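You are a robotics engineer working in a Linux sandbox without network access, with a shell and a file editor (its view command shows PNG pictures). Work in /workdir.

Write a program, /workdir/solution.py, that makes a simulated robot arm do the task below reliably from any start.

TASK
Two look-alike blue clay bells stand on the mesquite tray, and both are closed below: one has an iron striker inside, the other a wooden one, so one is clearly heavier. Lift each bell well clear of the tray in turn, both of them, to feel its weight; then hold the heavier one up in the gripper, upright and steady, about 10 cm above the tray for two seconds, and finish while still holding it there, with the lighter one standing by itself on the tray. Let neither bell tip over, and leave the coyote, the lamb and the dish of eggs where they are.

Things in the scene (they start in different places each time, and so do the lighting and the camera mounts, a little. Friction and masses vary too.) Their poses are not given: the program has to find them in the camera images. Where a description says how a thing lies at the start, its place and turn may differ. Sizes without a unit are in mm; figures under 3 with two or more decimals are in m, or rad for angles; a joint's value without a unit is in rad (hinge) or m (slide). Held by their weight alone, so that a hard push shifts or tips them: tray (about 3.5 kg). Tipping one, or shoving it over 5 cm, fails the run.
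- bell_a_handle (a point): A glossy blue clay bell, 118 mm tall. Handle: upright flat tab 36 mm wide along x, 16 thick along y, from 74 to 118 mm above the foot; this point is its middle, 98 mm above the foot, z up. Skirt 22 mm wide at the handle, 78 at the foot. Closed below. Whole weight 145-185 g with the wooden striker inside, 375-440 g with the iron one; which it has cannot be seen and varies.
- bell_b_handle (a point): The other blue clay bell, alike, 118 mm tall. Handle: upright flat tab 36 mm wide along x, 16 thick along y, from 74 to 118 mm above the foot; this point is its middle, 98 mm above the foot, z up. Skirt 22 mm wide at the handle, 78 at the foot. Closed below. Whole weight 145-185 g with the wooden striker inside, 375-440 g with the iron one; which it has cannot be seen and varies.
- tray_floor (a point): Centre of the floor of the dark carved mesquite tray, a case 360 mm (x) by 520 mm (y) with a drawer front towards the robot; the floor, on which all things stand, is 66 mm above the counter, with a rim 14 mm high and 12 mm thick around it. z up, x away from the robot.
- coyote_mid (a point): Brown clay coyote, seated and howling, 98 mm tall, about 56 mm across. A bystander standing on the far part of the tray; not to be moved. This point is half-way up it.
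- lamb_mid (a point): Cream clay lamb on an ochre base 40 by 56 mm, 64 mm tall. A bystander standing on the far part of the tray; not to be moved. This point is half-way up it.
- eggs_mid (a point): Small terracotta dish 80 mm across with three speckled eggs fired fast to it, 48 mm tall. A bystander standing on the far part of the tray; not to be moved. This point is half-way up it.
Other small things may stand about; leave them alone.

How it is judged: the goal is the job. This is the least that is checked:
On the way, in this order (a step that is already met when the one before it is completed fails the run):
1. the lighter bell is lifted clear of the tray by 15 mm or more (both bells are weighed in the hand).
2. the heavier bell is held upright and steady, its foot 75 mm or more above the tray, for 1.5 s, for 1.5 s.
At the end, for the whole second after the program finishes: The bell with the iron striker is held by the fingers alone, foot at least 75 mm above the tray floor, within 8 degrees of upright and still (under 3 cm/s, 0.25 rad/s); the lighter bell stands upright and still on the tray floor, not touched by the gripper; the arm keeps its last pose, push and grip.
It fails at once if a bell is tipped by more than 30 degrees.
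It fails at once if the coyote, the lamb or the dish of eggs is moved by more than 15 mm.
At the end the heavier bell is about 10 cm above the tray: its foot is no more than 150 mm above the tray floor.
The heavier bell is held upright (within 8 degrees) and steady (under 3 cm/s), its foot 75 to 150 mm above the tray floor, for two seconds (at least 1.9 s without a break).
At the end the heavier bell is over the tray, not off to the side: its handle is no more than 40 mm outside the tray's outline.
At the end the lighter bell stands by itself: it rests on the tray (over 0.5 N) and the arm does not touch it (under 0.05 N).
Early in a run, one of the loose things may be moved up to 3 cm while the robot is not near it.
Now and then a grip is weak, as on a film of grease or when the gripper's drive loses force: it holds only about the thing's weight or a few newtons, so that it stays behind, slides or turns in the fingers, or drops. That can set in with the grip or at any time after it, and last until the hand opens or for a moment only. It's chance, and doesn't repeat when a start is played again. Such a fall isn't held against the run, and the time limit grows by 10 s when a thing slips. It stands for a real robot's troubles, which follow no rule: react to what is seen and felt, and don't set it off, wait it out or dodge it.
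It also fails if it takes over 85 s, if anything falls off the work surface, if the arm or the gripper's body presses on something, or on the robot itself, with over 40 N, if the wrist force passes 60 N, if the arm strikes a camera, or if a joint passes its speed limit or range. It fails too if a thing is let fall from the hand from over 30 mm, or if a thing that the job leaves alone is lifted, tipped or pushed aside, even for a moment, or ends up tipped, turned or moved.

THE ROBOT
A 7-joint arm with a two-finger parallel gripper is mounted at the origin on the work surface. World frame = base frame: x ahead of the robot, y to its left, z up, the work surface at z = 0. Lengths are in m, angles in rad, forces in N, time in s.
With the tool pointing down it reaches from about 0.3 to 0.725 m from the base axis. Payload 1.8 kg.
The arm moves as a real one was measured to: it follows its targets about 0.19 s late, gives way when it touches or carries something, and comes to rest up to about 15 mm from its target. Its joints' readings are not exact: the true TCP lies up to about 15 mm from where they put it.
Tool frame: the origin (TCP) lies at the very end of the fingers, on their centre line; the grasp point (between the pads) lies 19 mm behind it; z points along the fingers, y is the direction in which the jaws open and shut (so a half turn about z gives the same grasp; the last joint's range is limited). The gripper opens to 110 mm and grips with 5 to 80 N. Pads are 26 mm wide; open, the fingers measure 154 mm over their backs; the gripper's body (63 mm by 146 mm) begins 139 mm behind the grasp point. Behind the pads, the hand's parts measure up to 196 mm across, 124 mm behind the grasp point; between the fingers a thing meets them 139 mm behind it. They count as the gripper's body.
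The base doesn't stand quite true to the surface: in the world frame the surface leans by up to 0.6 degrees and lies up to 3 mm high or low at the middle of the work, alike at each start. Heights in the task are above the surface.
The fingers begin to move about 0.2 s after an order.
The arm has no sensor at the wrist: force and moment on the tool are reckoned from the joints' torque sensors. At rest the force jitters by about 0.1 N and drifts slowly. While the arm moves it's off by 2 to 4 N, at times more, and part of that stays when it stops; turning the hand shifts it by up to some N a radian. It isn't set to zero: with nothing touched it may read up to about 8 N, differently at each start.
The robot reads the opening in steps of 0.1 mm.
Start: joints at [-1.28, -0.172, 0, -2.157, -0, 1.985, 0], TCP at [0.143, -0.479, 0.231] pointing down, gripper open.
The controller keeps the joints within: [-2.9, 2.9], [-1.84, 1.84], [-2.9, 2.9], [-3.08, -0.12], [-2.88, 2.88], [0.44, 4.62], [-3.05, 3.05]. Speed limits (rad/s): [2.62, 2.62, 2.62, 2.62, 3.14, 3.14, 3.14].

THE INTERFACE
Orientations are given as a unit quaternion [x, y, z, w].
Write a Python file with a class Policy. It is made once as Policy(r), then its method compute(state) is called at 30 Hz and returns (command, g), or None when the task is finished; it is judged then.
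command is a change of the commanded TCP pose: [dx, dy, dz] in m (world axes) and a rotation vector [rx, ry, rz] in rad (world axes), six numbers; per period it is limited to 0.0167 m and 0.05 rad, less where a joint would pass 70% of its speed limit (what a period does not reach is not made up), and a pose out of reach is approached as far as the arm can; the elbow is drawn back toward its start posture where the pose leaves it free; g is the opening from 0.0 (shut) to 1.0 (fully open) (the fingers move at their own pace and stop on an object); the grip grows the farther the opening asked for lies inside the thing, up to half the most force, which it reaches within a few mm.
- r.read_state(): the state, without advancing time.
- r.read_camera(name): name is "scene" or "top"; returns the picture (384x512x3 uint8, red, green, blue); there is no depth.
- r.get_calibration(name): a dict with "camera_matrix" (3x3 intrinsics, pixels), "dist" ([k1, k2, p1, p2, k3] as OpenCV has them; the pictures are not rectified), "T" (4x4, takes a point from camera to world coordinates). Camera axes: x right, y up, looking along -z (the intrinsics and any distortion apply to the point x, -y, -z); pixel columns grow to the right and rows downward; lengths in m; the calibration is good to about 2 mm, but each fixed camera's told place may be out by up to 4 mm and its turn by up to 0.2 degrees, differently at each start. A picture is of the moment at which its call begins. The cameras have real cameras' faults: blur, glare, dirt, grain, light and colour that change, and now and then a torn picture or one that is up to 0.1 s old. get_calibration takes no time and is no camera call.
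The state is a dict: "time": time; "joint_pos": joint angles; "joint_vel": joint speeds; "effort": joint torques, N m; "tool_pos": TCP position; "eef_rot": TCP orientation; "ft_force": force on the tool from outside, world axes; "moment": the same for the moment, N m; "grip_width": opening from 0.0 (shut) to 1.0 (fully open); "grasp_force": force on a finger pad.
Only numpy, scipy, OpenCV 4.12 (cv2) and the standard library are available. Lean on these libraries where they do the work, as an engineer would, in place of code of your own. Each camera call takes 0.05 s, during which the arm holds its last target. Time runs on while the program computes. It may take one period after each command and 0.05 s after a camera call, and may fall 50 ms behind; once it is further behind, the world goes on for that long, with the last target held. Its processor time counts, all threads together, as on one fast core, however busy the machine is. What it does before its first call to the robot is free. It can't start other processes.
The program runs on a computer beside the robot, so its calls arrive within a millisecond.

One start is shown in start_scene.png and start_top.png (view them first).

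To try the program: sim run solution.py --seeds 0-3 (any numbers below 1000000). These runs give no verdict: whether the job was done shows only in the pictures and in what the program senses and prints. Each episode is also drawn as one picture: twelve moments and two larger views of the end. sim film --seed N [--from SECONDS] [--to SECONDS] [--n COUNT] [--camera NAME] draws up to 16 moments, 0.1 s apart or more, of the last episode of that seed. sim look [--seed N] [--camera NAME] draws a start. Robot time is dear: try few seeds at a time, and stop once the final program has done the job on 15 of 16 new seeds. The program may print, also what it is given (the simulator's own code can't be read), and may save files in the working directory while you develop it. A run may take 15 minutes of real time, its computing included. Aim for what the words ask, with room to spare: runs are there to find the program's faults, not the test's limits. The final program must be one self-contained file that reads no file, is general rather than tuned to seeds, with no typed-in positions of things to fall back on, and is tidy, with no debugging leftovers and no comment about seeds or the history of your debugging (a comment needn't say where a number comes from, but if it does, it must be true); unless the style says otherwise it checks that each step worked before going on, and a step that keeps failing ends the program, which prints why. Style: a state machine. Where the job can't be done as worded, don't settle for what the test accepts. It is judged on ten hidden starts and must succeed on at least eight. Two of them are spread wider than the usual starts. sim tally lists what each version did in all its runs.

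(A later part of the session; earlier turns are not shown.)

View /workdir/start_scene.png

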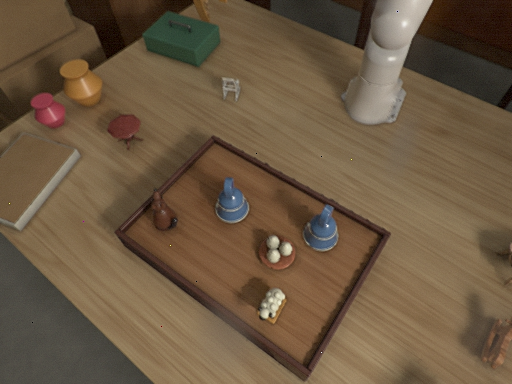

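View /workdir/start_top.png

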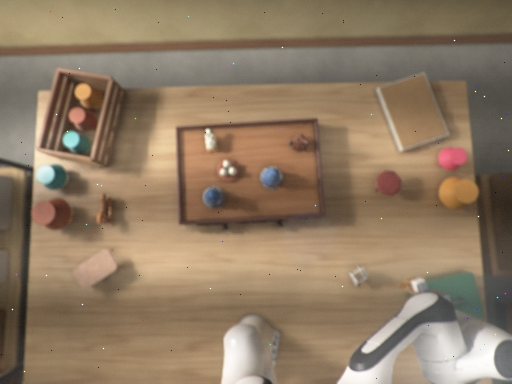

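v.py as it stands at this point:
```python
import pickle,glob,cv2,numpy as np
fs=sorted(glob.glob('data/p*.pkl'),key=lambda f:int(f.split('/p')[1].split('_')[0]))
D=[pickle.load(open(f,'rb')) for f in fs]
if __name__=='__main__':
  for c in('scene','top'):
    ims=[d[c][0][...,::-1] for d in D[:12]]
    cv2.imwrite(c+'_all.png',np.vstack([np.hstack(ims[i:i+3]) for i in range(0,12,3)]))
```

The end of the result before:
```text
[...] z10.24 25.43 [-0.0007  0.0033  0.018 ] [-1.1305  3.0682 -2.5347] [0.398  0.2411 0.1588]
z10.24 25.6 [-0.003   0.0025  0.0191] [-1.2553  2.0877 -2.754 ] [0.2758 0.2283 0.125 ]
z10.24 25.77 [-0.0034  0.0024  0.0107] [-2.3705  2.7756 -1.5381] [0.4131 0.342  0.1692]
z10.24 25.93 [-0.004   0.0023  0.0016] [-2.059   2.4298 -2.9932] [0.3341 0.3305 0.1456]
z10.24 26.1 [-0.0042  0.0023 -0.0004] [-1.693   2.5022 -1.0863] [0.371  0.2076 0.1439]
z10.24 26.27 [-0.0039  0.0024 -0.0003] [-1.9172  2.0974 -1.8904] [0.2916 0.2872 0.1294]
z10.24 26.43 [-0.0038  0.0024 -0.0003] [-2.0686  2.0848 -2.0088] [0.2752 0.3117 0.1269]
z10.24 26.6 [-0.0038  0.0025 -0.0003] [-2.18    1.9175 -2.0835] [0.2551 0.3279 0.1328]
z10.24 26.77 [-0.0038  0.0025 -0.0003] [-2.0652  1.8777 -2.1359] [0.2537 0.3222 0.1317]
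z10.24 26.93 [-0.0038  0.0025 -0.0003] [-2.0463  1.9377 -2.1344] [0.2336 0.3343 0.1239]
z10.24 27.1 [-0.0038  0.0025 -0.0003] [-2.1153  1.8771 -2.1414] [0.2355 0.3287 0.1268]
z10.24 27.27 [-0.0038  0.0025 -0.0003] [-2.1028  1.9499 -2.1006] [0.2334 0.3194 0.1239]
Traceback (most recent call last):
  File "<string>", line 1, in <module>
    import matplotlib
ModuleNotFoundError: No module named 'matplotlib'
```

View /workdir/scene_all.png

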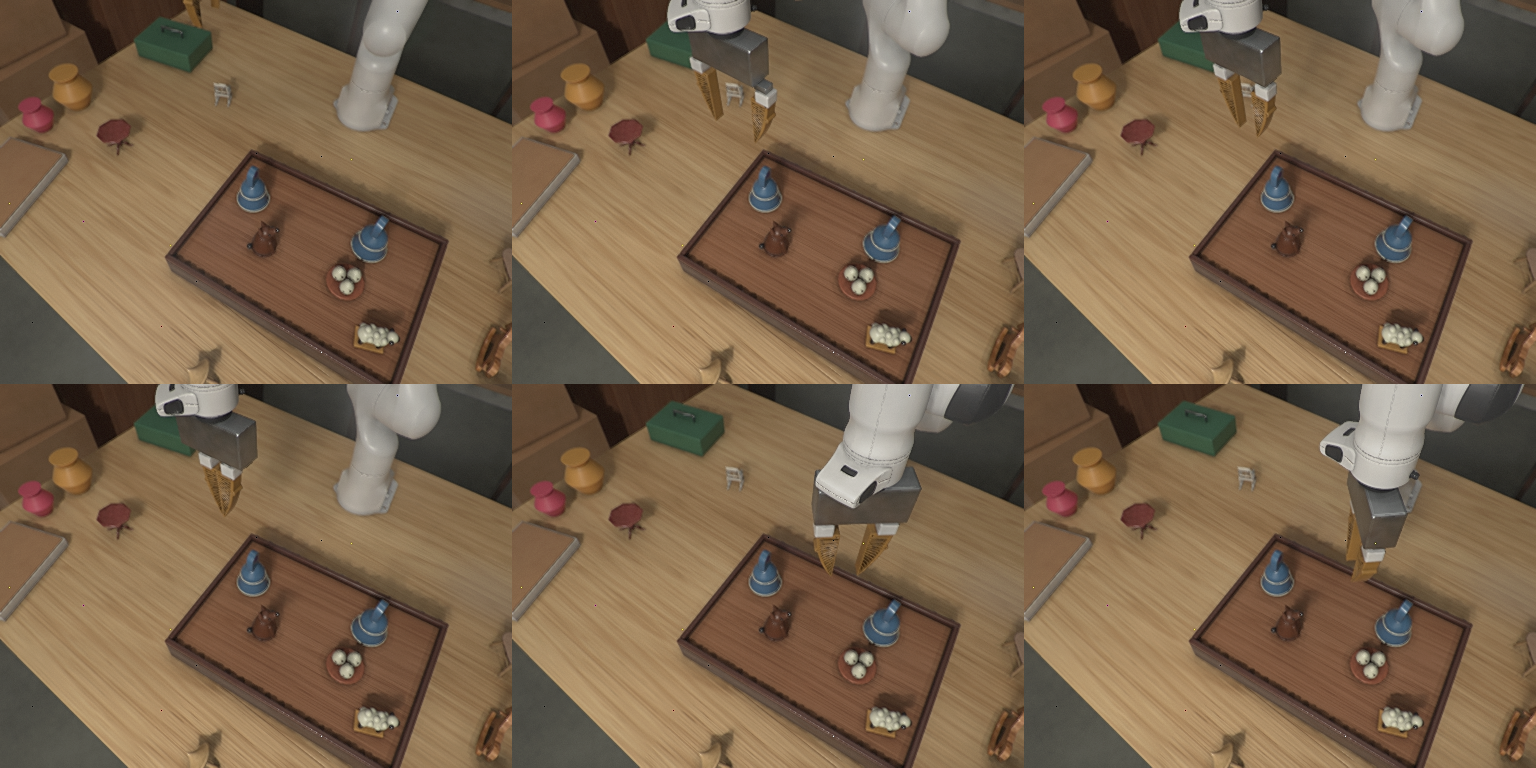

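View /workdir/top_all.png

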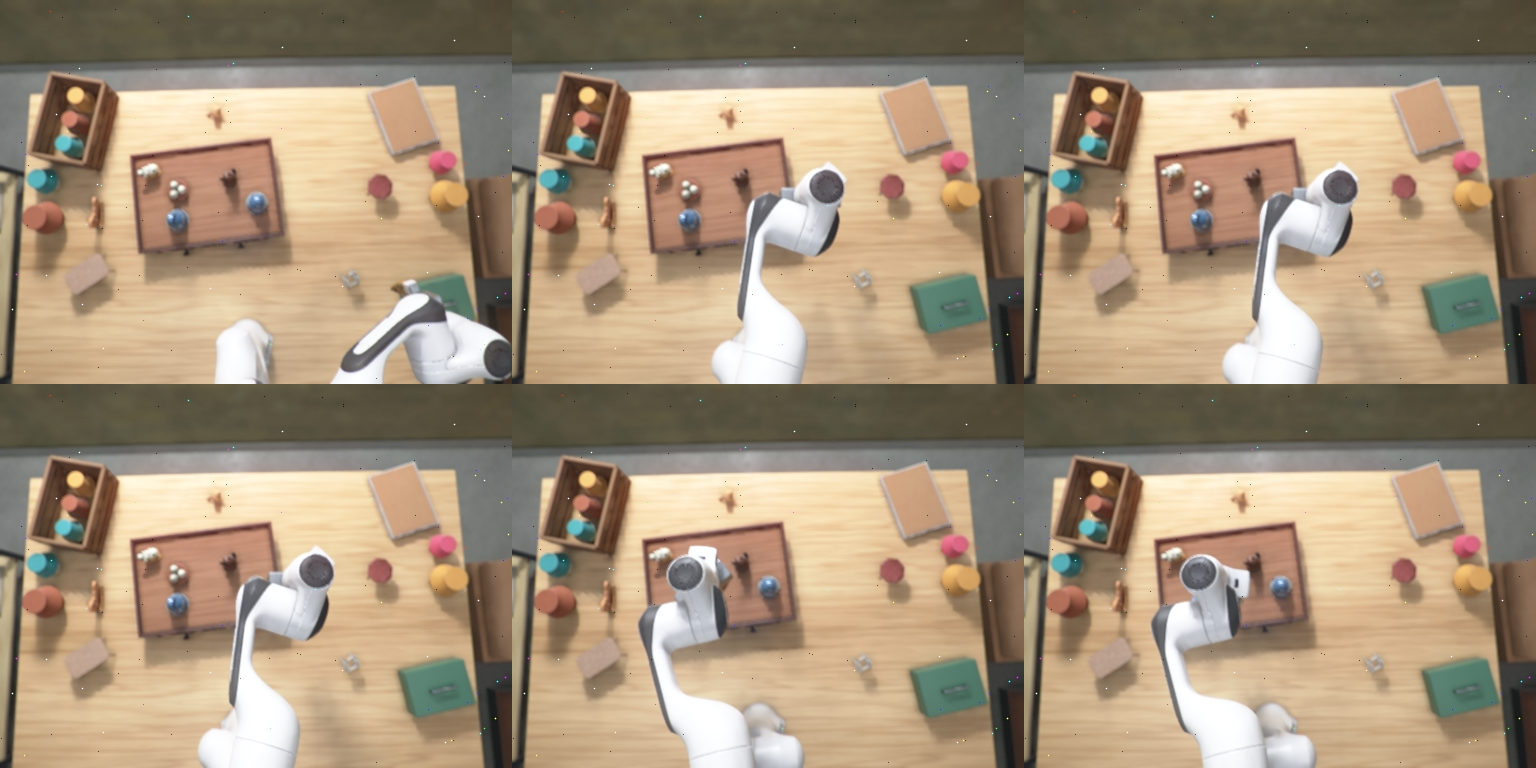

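```bash
cd /workdir; cat > v4.py <<'E'
import pickle,glob,cv2,numpy as np,sys
from scipy.spatial.transform import Rotation as Rot
def proj(cal,P):
    T=np.linalg.inv(cal['T']); p=(np.atleast_2d(P)@T[:3,:3].T+T[:3,3])*[1,-1,-1]
    return cv2.projectPoints(p,np.zeros(3),np.zeros(3),cal['camera_matrix'],cal['dist'])[0][:,0]
if __name__=='__main__':
 t=[]
 for j,f in enumerate(sorted(glob.glob('data/q_*'))):
    d=pickle.load(open(f,'rb')); cal=d['cal']['scene']
    for s in [d['shots'][i] for i in (1,3,4,5)]:
        st=s['st'];R=Rot.from_quat(st['eef_rot']);w=st['grip_width']*.055
        c=np.round(proj(cal,st['tool_pos']+R.apply([0,0,-.07]))[0]);Z=4
        im=cv2.resize(cv2.getRectSubPix(s['scene'],(120,120),tuple(c+.5)),None,fx=Z,fy=Z,interpolation=cv2.INTER_CUBIC)[...,::-1].copy()
        for sg in(-1,1):
          for x in(-.013,.013):
            for z in(0,-.05,-.1,-.15):
              u=(proj(cal,st['tool_pos']+R.apply([x,sg*w,z]))[0]-(c-59)+.5)*Z
              cv2.circle(im,tuple(int(a) for a in u),2,(0,255,0),-1)
        t.append(im)
 cv2.imwrite('z.png',np.vstack([np.hstack(t[:4]),np.hstack(t[4:8])]))
E
python v4.py
```

View /workdir/z.png

View /workdir/pics/film_14_0.png

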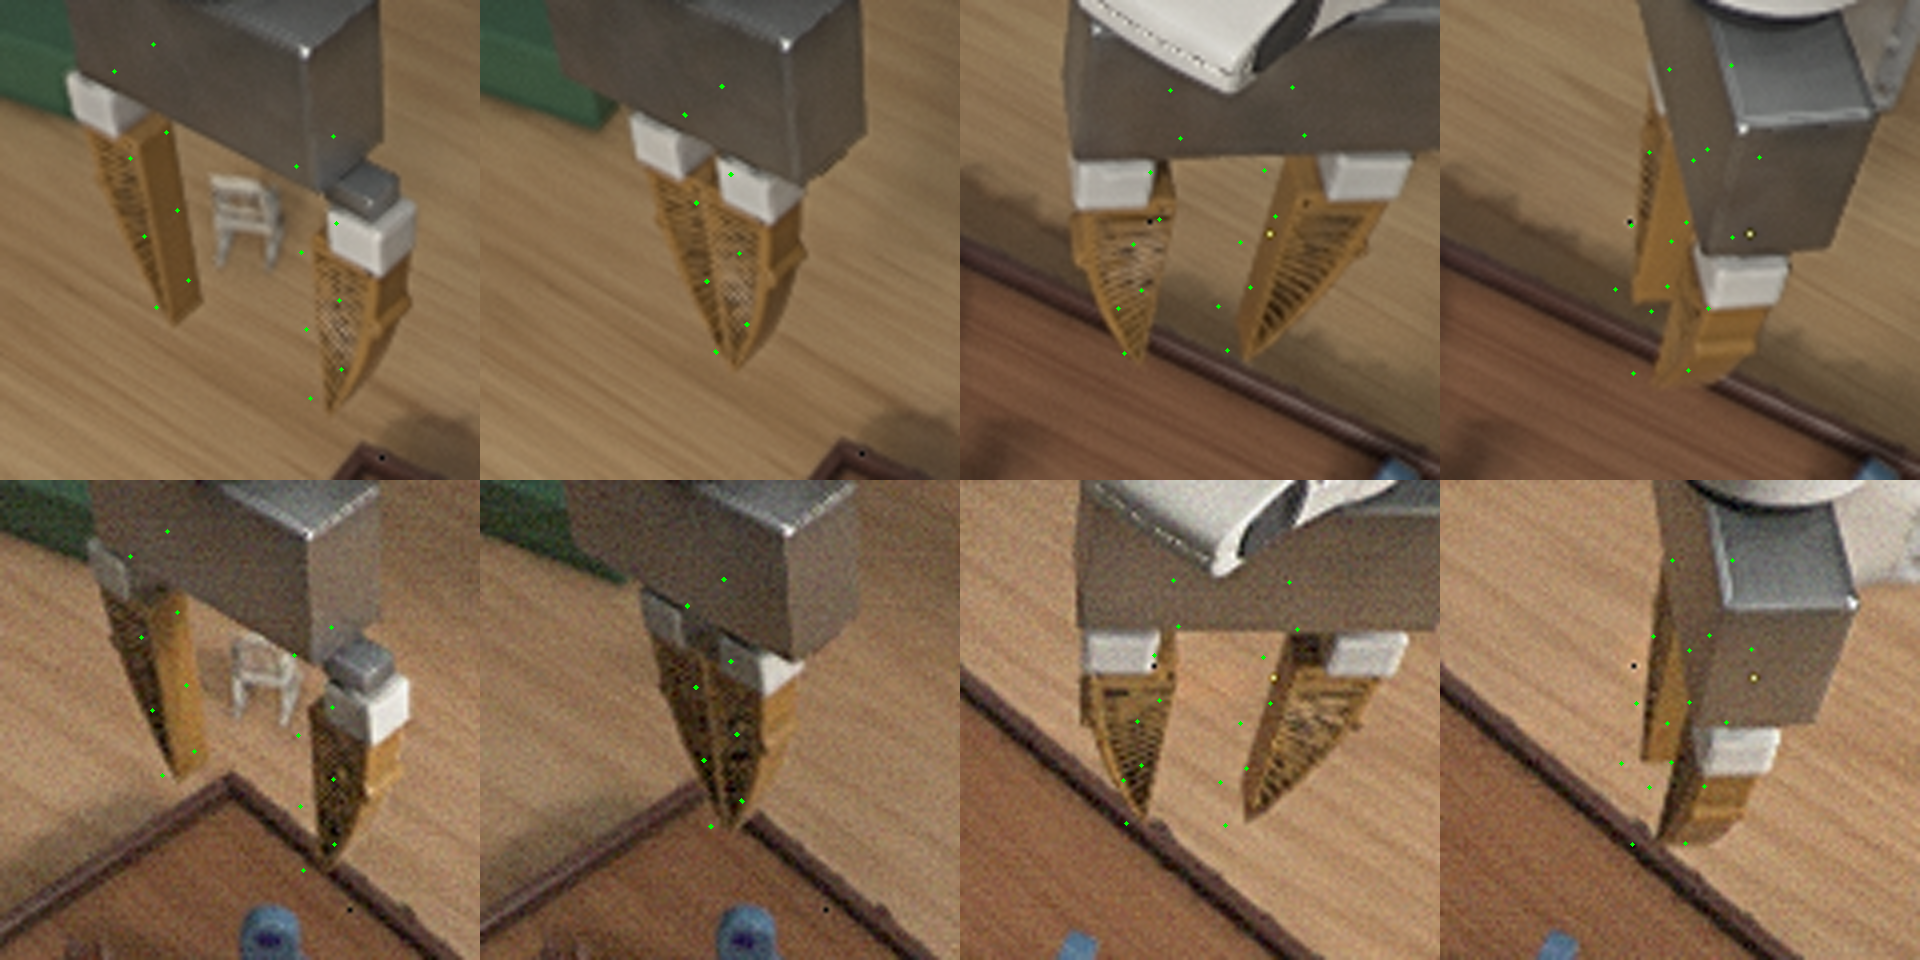

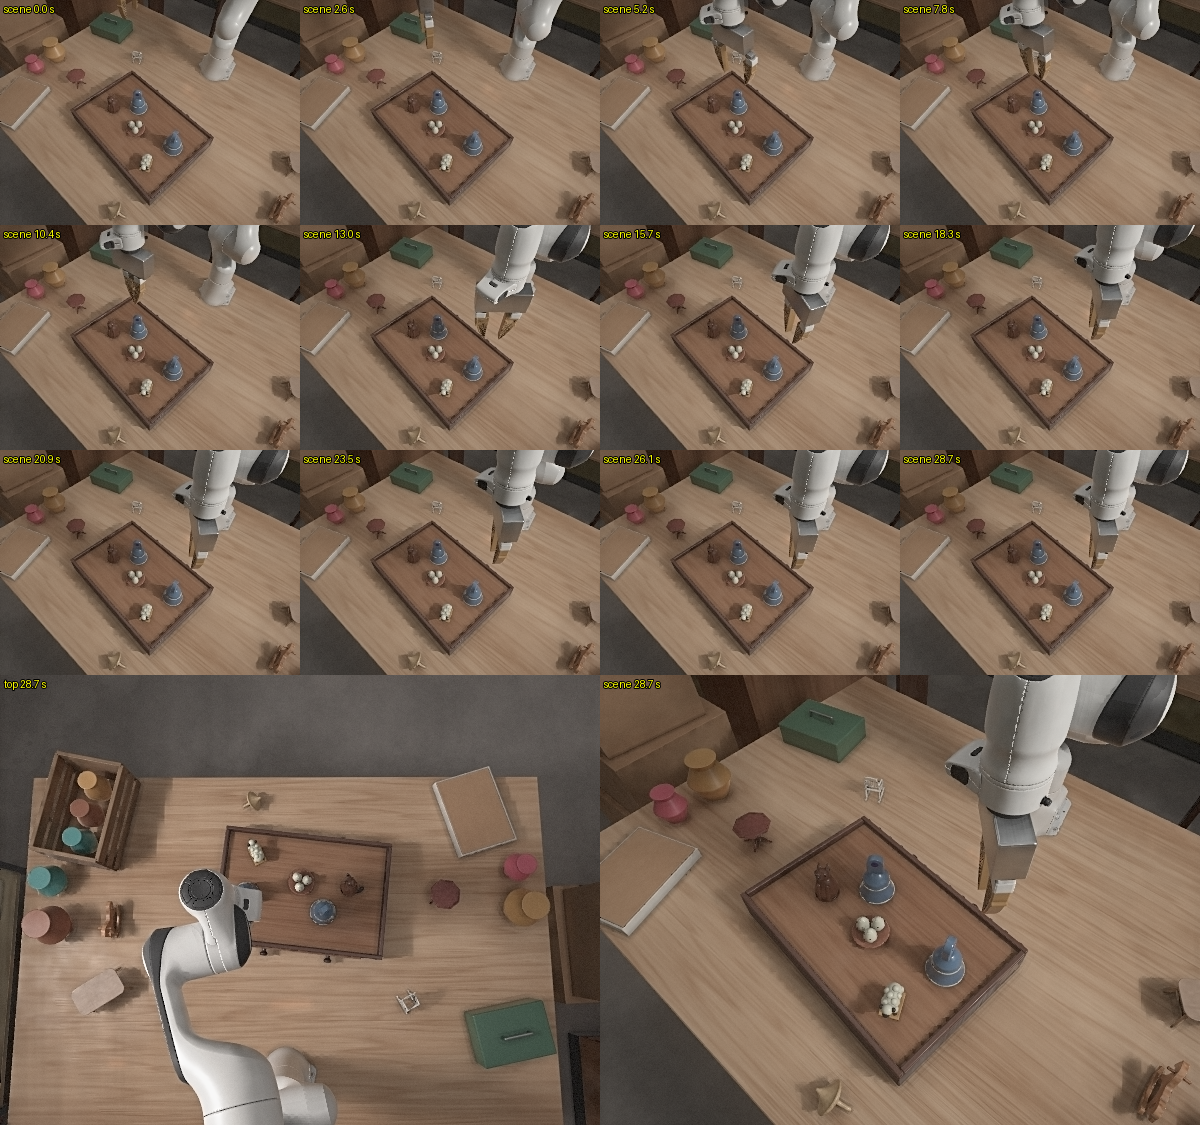

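```bash
cd /workdir; cat > fitbell.py <<'E'
from v import *
from v4 import proj
from scipy.optimize import least_squares
np.set_printoptions(precision=2,suppress=True,linewidth=160)
A=np.linspace(0,2*np.pi,24,endpoint=False)
def circ(r,z): return np.c_[r*np.cos(A),r*np.sin(A),np.full(24,z)]
def parts(s):
    r0,z0,r1,r1b,za,zb,ra,r2,r3,r4,r5,sw,sh,sz=s
    P=[(np.r_[circ(r0,0),circ(r0,z0)],2),(np.r_[circ(r1,z0),circ(r1b,za)],1),(np.r_[circ(ra,za),circ(ra,zb)],2),
       (np.r_[circ(r2,zb),circ(r3,50),circ(r4,61),circ(r5,69),circ(11,74)],1)]
    a=np.linspace(0,np.pi,9); o=np.r_[np.c_[18*np.cos(a),100+18*np.sin(a)],[[-18,74],[18,74]]]
    P.append((np.vstack([np.c_[o[:,0],np.full(len(o),y),o[:,1]] for y in(-8,8)]),1))
    return P,np.c_[sw*np.cos(A),np.full(24,8),sz+sh*np.sin(A)]
def render(cal,s,x,y,yaw,o,N=64,S=6):
    P,spot=parts(s); c,sn=np.cos(yaw),np.sin(yaw);R=np.array([[c,-sn,0],[sn,c,0],[0,0,1]]);p=np.array([x,y,66])
    if (cal['T'][:3,3]*1e3-p)@R[:,1]<0: spot=spot*[1,-1,1]
    im=np.zeros((N*S,N*S,3),np.uint8)
    for q,l in P+[(spot,3)]:
        u=((proj(cal,(q@R.T+p)/1e3)-o+.5)*S-.5)*16
        cv2.fillConvexPoly(im,cv2.convexHull(u.astype(np.int32)),[255*(l==k) for k in(1,2,3)],shift=4)
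    return cv2.GaussianBlur(cv2.resize(im,(N,N),interpolation=cv2.INTER_AREA).astype(np.float32)/255,(0,0),.8)
def feat(im):
    f=im.astype(np.float32)+4;t=f.sum(2)
    return np.dstack([(f[...,2]-f[...,0])/t,2*(f[...,1]-(f[...,0]+f[...,2])/2)/t])
def back(cal,u,z):
    n=cv2.undistortPoints(np.array([[u]],float),cal['camera_matrix'],cal['dist'])[0,0]
    d=cal['T'][:3,:3]@[n[0],-n[1],-1];c=cal['T'][:3,3];return c+d*(z-c[2])/d[2]
def blobs(im):
    f=cv2.GaussianBlur(im.astype(np.float32),(0,0),1)
    m=(((f[...,2]-f[...,0])/(f.sum(2)+30)>0.03)&((f[...,2]-f[...,1])/(f.sum(2)+30)>0.015)).astype(np.uint8)
    m=cv2.morphologyEx(m,cv2.MORPH_CLOSE,np.ones((5,5)))
    n,l,s,c=cv2.connectedComponentsWithStats(m)
    o=[i for i in range(1,n) if 200<s[i,4]<2000 and 120<c[i,0]<470 and 130<c[i,1]<300]
    return [c[i] for i in sorted(o,key=lambda i:-s[i,4])[:2]]
s=np.array([39,4,36,29,30,35,29,26,25,22,16,8,6,100.])
B=[]
for d in D:
    im=np.median(d['scene'],0)
    for c in blobs(im):
        o=np.round(c).astype(int)-32; cal=d['scene_cal']
        B.append(dict(cal=cal,o=o,im=im[o[1]:o[1]+64,o[0]:o[0]+64],F=feat(im)[o[1]:o[1]+64,o[0]:o[0]+64].reshape(-1,2),p=np.r_[back(cal,c,.066+.045)[:2]*1e3,0]))
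def res(b,s,p):
    X=np.c_[render(b['cal'],s,*p,b['o']).reshape(-1,3),np.ones(4096)]
    return (b['F']-X@np.linalg.lstsq(X,b['F'],rcond=None)[0]).ravel()
def lsq(f,x,h):
    return least_squares(f,x,jac=lambda x:np.array([(f(x+e)-f(x-e))/(2*e.sum()) for e in np.diag(h)]).T,max_nfev=6).x
for it in range(3):
    for b in B:
        b['p']=lsq(lambda p:res(b,s,p),b['p'],[.7,.7,.1])
        ys=np.radians(np.arange(0,180,10)); cs=np.array([(res(b,s,[*b['p'][:2],y])**2).sum() for y in ys]); b['p'][2]=ys[cs.argmin()]
        b['p']=lsq(lambda p:res(b,s,p),b['p'],[.7,.7,.1])
        if it==2: print(b['p'][:2],np.degrees(b['p'][2]).round(),cs/cs.min())
    if it<2:
        s0=s.copy(); s=lsq(lambda s:np.r_[np.concatenate([res(b,s,b['p']) for b in B]),(s-s0)*.1],s,np.full(len(s),.7)); print(s)
t=[]
for b in B:
    im=cv2.resize(b['im'].astype(np.uint8),None,fx=4,fy=4,interpolation=cv2.INTER_CUBIC)[...,::-1].copy()
    m=cv2.resize(render(b['cal'],s,*b['p'],b['o']),None,fx=4,fy=4,interpolation=cv2.INTER_CUBIC)
    for k,col in((m.sum(2),(0,255,0)),(m[...,2],(0,255,255))):
        cv2.drawContours(im,cv2.findContours((k>.5).astype(np.uint8),cv2.RETR_LIST,cv2.CHAIN_APPROX_NONE)[0],-1,col)
    t.append(im)
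cv2.imwrite('z.png',np.vstack([np.hstack(t[i:i+6]) for i in range(0,24,6)]))
E
time OMP_NUM_THREADS=1 python fitbell.py
```

View /workdir/z.png

```text
[ 40.19   1.4   34.79  26.27  35.82  37.22  31.84  25.19  27.2   21.42  16.45   7.5    4.81 101.22]
[ 40.07   1.79  34.81  24.14  37.04  37.3   32.1   25.03  27.29  21.37  16.86   7.45   4.92 101.65]
[534.33 116.56] 28.0 [1.19 1.08 1.01 1.   1.05 1.16 1.28 1.39 1.47 1.54 1.56 1.56 1.56 1.57 1.55 1.5  1.42 1.32]
[ 479.42 -118.22] 130.0 [1.12 1.16 1.29 1.48 1.65 1.66 1.45 1.26 1.12 1.06 1.04 1.03 1.02 1.   1.03 1.07 1.11 1.12]
[433.28 237.6 ] 6.0 [1.   1.   1.2  1.53 1.82 2.06 2.22 2.31 2.31 2.27 2.3  2.33 2.31 2.19 1.98 1.71 1.39 1.1 ]
[489.26 -45.74] 21.0 [1.43 1.14 1.   1.08 1.21 1.2  1.3  1.51 1.78 2.   2.12 2.14 2.06 1.98 2.05 2.07 1.96 1.73]
[529.55 176.56] 139.0 [1.72 2.06 2.19 2.02 1.82 1.61 1.49 1.43 1.39 1.33 1.25 1.15 1.08 1.02 1.   1.04 1.17 1.42]
[472.22 -67.4 ] 130.0 [1.19 1.32 1.55 1.85 2.11 1.86 1.55 1.32 1.2  1.18 1.18 1.14 1.07 1.   1.02 1.08 1.13 1.16]
[555.47  78.19] 138.0 [1.26 1.46 1.72 1.99 1.93 1.7  1.47 1.31 1.27 1.24 1.22 1.16 1.05 1.01 1.   1.03 1.08 1.15]
[ 560.   -145.26] 9.0 [1.02 1.   1.09 1.34 1.76 2.14 2.05 1.66 1.34 1.2  1.24 1.31 1.33 1.26 1.15 1.11 1.1  1.08]
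[425.93  73.43] 159.0 [1.17 1.35 1.51 1.48 1.31 1.18 1.12 1.13 1.15 1.14 1.12 1.08 1.08 1.09 1.06 1.02 1.   1.04]
[ 496.02 -205.01] 11.0 [1.04 1.   1.04 1.2  1.43 1.64 1.47 1.28 1.16 1.14 1.18 1.22 1.23 1.19 1.14 1.15 1.15 1.11]
[454.17  62.12] 126.0 [1.16 1.25 1.34 1.35 1.27 1.18 1.1  1.07 1.06 1.06 1.05 1.02 1.   1.   1.01 1.03 1.05 1.09]
[ 444.89 -105.15] 151.0 [1.06 1.14 1.25 1.37 1.48 1.4  1.27 1.17 1.12 1.1  1.1  1.09 1.07 1.03 1.01 1.   1.   1.02]
[394.87 298.58] 13.0 [1.24 1.   1.02 1.29 1.62 1.89 2.02 2.05 2.   2.02 2.12 2.19 2.13 1.96 1.75 1.52 1.36 1.34]
[425.4    4.64] 170.0 [1.12 1.5  2.01 2.46 2.12 1.69 1.4  1.33 1.41 1.49 1.48 1.38 1.28 1.28 1.27 1.19 1.06 1.  ]
[481.84 -88.97] 44.0 [1.44 1.3  1.14 1.02 1.01 1.   1.08 1.22 1.37 1.48 1.56 1.59 1.58 1.55 1.59 1.61 1.61 1.55]
[522.07 213.19] 173.0 [1.02 1.1  1.14 1.22 1.32 1.41 1.49 1.55 1.56 1.55 1.51 1.5  1.47 1.43 1.33 1.2  1.08 1.  ]
[488.14 150.74] -0.0 [1.   1.16 1.27 1.27 1.4  1.68 1.98 2.18 2.31 2.3  2.24 2.18 2.23 2.23 2.12 1.87 1.53 1.17]
[426.35 -84.36] 173.0 [1.   1.05 1.17 1.32 1.39 1.24 1.1  1.03 1.03 1.07 1.09 1.09 1.06 1.03 1.04 1.04 1.02 1.  ]
[ 471.03 -129.02] 138.0 [1.15 1.22 1.34 1.54 1.72 1.72 1.51 1.3  1.17 1.11 1.1  1.09 1.06 1.02 1.   1.03 1.08 1.11]
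[520.11 173.68] 33.0 [1.21 1.16 1.1  1.   1.02 1.12 1.22 1.3  1.34 1.35 1.38 1.4  1.44 1.45 1.44 1.4  1.35 1.28]
[ 474.49 -121.51] -0.0 [1.   1.03 1.12 1.29 1.48 1.49 1.33 1.17 1.09 1.09 1.12 1.14 1.11 1.06 1.03 1.04 1.03 1.02]
[495.4   19.61] 35.0 [1.2  1.11 1.04 1.   1.01 1.06 1.14 1.21 1.28 1.32 1.34 1.34 1.33 1.34 1.35 1.34 1.32 1.27]
[406.72 275.69] 147.0 [1.39 1.37 1.25 1.17 1.16 1.19 1.21 1.21 1.19 1.14 1.16 1.16 1.14 1.08 1.01 1.   1.09 1.25]
[456.37  -9.38] 3.0 [1.   1.08 1.49 2.02 2.18 1.86 1.54 1.42 1.52 1.69 1.79 1.75 1.63 1.58 1.65 1.61 1.45 1.19]

real	0m37.596s
user	0m33.611s
sys	0m3.564s
```

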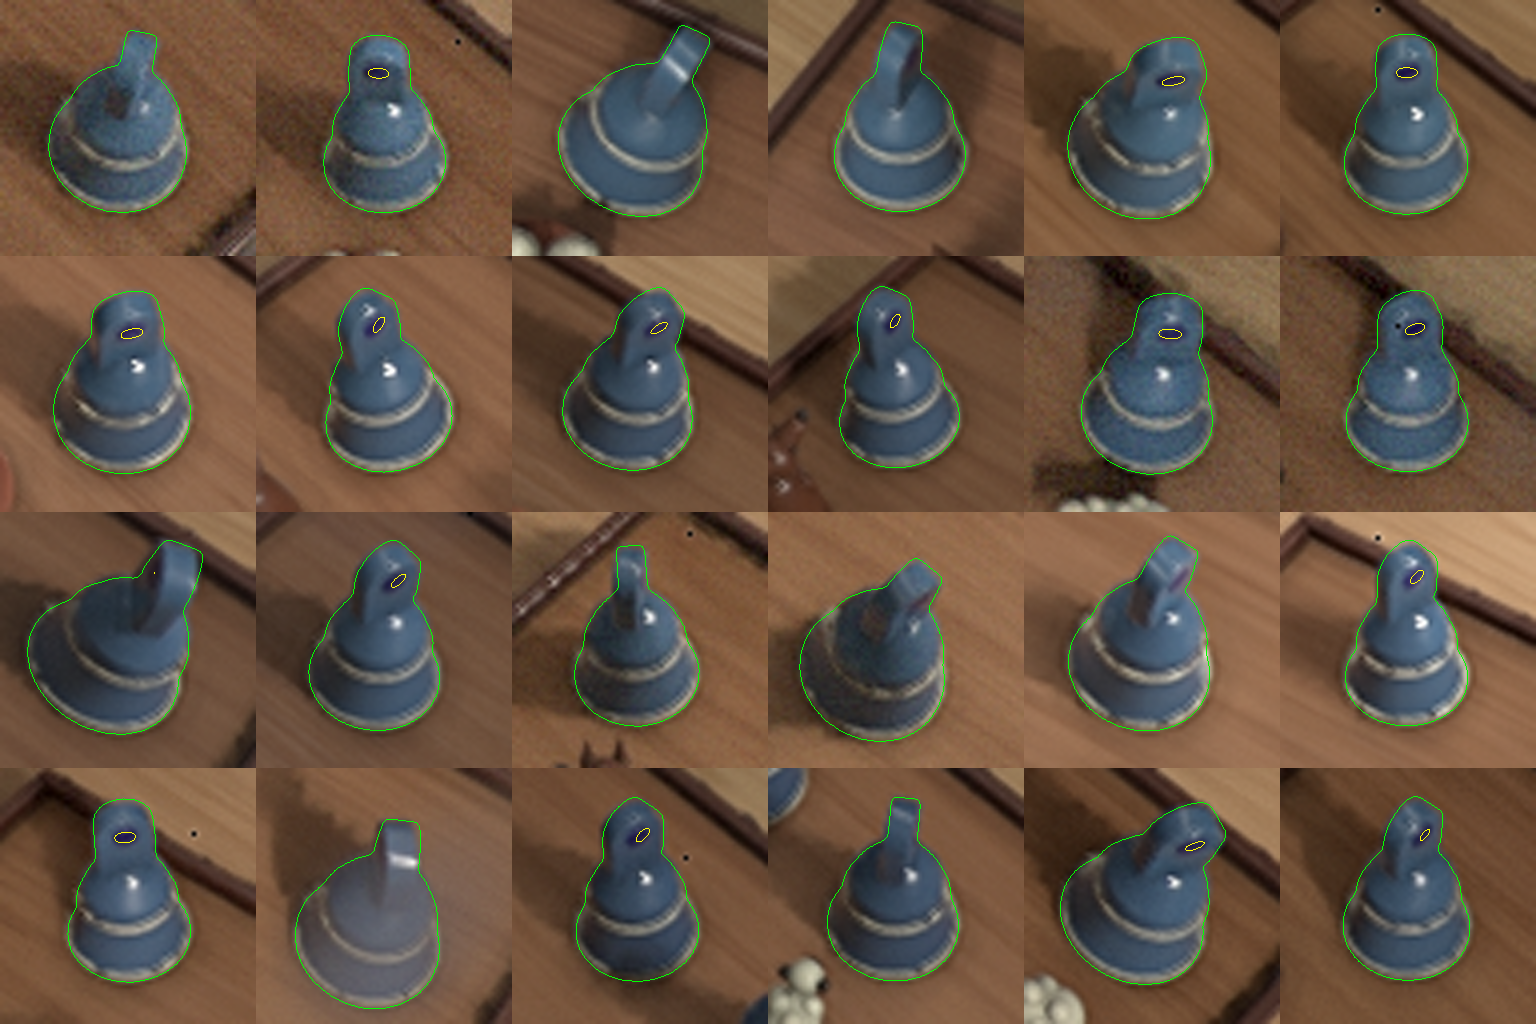

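```bash
cd /workdir; cat > fithand.py <<'E'
import pickle,glob,cv2,numpy as np
from scipy.spatial.transform import Rotation as Rot
from v4 import proj
from scipy.optimize import least_squares
np.set_printoptions(precision=1,suppress=True,linewidth=160)
def prism(o,h): return np.array([[x,y,-z] for y,z in o for x in(-h,h)],float)
def feat(im):
    f=im.astype(np.float32)+4;t=f.sum(2)
    return np.dstack([(f[...,2]-f[...,0])/t,2*(f[...,1]-(f[...,0]+f[...,2])/2)/t])
N=128
def render(b,s,off,S=4):
    t0,y1,y2,y3,zt,a,bb,c,e,zb,hw,bx,by=s
    st=b['st'];R=Rot.from_quat(st['eef_rot']).as_matrix();w=st['grip_width']*55;p=st['tool_pos']*1e3+off
    fin=prism([(0,0),(t0,0),(y1,38),(y2,76),(y3,c),(0,zt)],hw); mnt=prism([(a,c),(bb,c),(a,143),(bb,143)],e)
    body=prism([(-by,zb),(by,zb),(-by,230),(by,230)],bx)
    sg=np.sign((b['cal']['T'][:3,3]*1e3-p)@R[:,1])
    P=[((q+[0,w,0])*[1,k,1],l) for k in(-sg,sg) for q,l in((fin,1),(mnt,2))]+[(body,3)]
    im=np.zeros((N*S,N*S,3),np.uint8)
    for q,l in P:
        u=((proj(b['cal'],(q@R.T+p)/1e3)-b['o']+.5)*S-.5)*16
        cv2.fillConvexPoly(im,cv2.convexHull(u.astype(np.int32)),[255*(l==k) for k in(1,2,3)],shift=4)
    return cv2.GaussianBlur(cv2.resize(im,(N,N),interpolation=cv2.INTER_AREA).astype(np.float32)/255,(0,0),.8)
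B=[]
for j,f in enumerate(sorted(glob.glob('data/q_*'))):
    d=pickle.load(open(f,'rb')); cal=d['cal']['scene']
    for s in d['shots'][1:]:
        st=s['st'];R=Rot.from_quat(st['eef_rot'])
        o=np.round(proj(cal,st['tool_pos']+R.apply([0,0,-.085]))[0]).astype(int)-N//2
        cr=lambda a:a[o[1]:o[1]+N,o[0]:o[0]+N]
        B.append(dict(st=st,cal=cal,o=o,im=cr(s['scene']),F=cr(feat(s['scene'])).reshape(-1,2),G=cr(feat(d['shots'][0]['scene'])).reshape(-1,2),p=np.zeros(3),j=j))
def res(b,s,p):
    M=render(b,s,p).reshape(-1,3);bg=1-M.sum(1,keepdims=True)
    X=np.c_[M,bg];Y=b['F']-bg*b['G']
    return (Y-X@np.linalg.lstsq(X,Y,rcond=None)[0]).ravel()
def lsq(f,x,h):
    return least_squares(f,x,jac=lambda x:np.array([(f(x+e)-f(x-e))/(2*e.sum()) for e in np.diag(h)]).T,max_nfev=10,loss='soft_l1',f_scale=.05).x
s=np.array([2,20,36,40,125,10,43,115,16,158,13,31.5,73])
for it in range(4):
    for j in range(2):
        bs=[b for b in B if b['j']==j]
        p=lsq(lambda p:np.concatenate([res(b,s,p) for b in bs]),bs[0]['p'],[1.,1,1]);print(p)
        for b in bs:b['p']=p
    s0=s.copy(); s=lsq(lambda s:np.r_[np.concatenate([res(b,s,b['p']) for b in B]),(s-s0)*.05],s,np.full(len(s),1.)); print(s)
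t=[]
for b in B:
    p=lsq(lambda p:res(b,s,p),b['p'],[1.,1,1]); ray=b['st']['tool_pos']-b['cal']['T'][:3,3];ray/=np.linalg.norm(ray);e=p-b['p']
    print(b['j'],p,'along',round(e@ray,1),'perp',e-(e@ray)*ray)
    im=cv2.resize(b['im'].astype(np.uint8),None,fx=3,fy=3,interpolation=cv2.INTER_CUBIC)[...,::-1].copy()
    m=cv2.resize(render(b,s,p),None,fx=3,fy=3,interpolation=cv2.INTER_CUBIC)
    for k in range(3):
        cv2.drawContours(im,cv2.findContours((m[...,k]>.5).astype(np.uint8),cv2.RETR_LIST,cv2.CHAIN_APPROX_NONE)[0],-1,(0,255,0))
    t.append(im)
cv2.imwrite('z.png',np.vstack([np.hstack(t[i:i+5]) for i in range(0,10,5)]))
E
time OMP_NUM_THREADS=1 python fithand.py
```

View /workdir/z.png

```text
[-4.4  4.4 -4.9]
[-8.7  2.4 -0.3]
[  6.3  23.9  37.8  38.2 112.2  12.5  41.4 113.5  15.2 155.3  11.9  25.9  73.2]
[-2.3  5.  -3.5]
[-5.5  3.7  3.2]
[  6.1  23.4  37.5  38.2 112.4  12.3  41.2 113.1  14.4 154.4  11.6  24.8  72.4]
[-0.8  5.5 -2.3]
[-3.9  4.4  4.7]
[  5.8  23.1  37.3  38.1 112.8  12.2  41.  113.   14.  153.9  11.5  24.2  72. ]
[ 0.   5.8 -1.8]
[-3.2  4.7  5.2]
[  5.6  22.8  37.1  38.4 112.9  12.1  41.  113.   13.7 154.   11.4  23.9  71.7]
0 [-1.6  3.8 -5.1] along 4.2 perp [ 0.5  0.  -0.4]
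0 [-2.6  2.6 -6.6] along 6.3 perp [ 0.6 -0.1 -0.4]
0 [ -9.5  -5.6 -15.3] along 20.0 perp [ 0.7 -1.6  0.6]
0 [7.2 8.9 9.6] along -13.8 perp [-0.7  0.4  0.4]
0 [-24.1  -1.1 -31.6] along 38.9 perp [-1.7  0.7  1.1]
1 [-3.4  4.3  3.3] along 1.6 perp [ 0.6  0.4 -0.7]
1 [-4.   3.6  1.9] along 3.3 perp [ 0.8  0.5 -0.9]
1 [-2.9  3.4  2.6] along 2.3 perp [ 1.5 -0.1 -0.9]
1 [ 1.7  7.6 14.8] along -11.1 perp [-1.1  0.5  0.6]
1 [-34.3  -5.2 -35.7] along 52.2 perp [-2.5  1.3  1.3]

real	0m51.817s
user	0m42.226s
sys	0m9.540s
```

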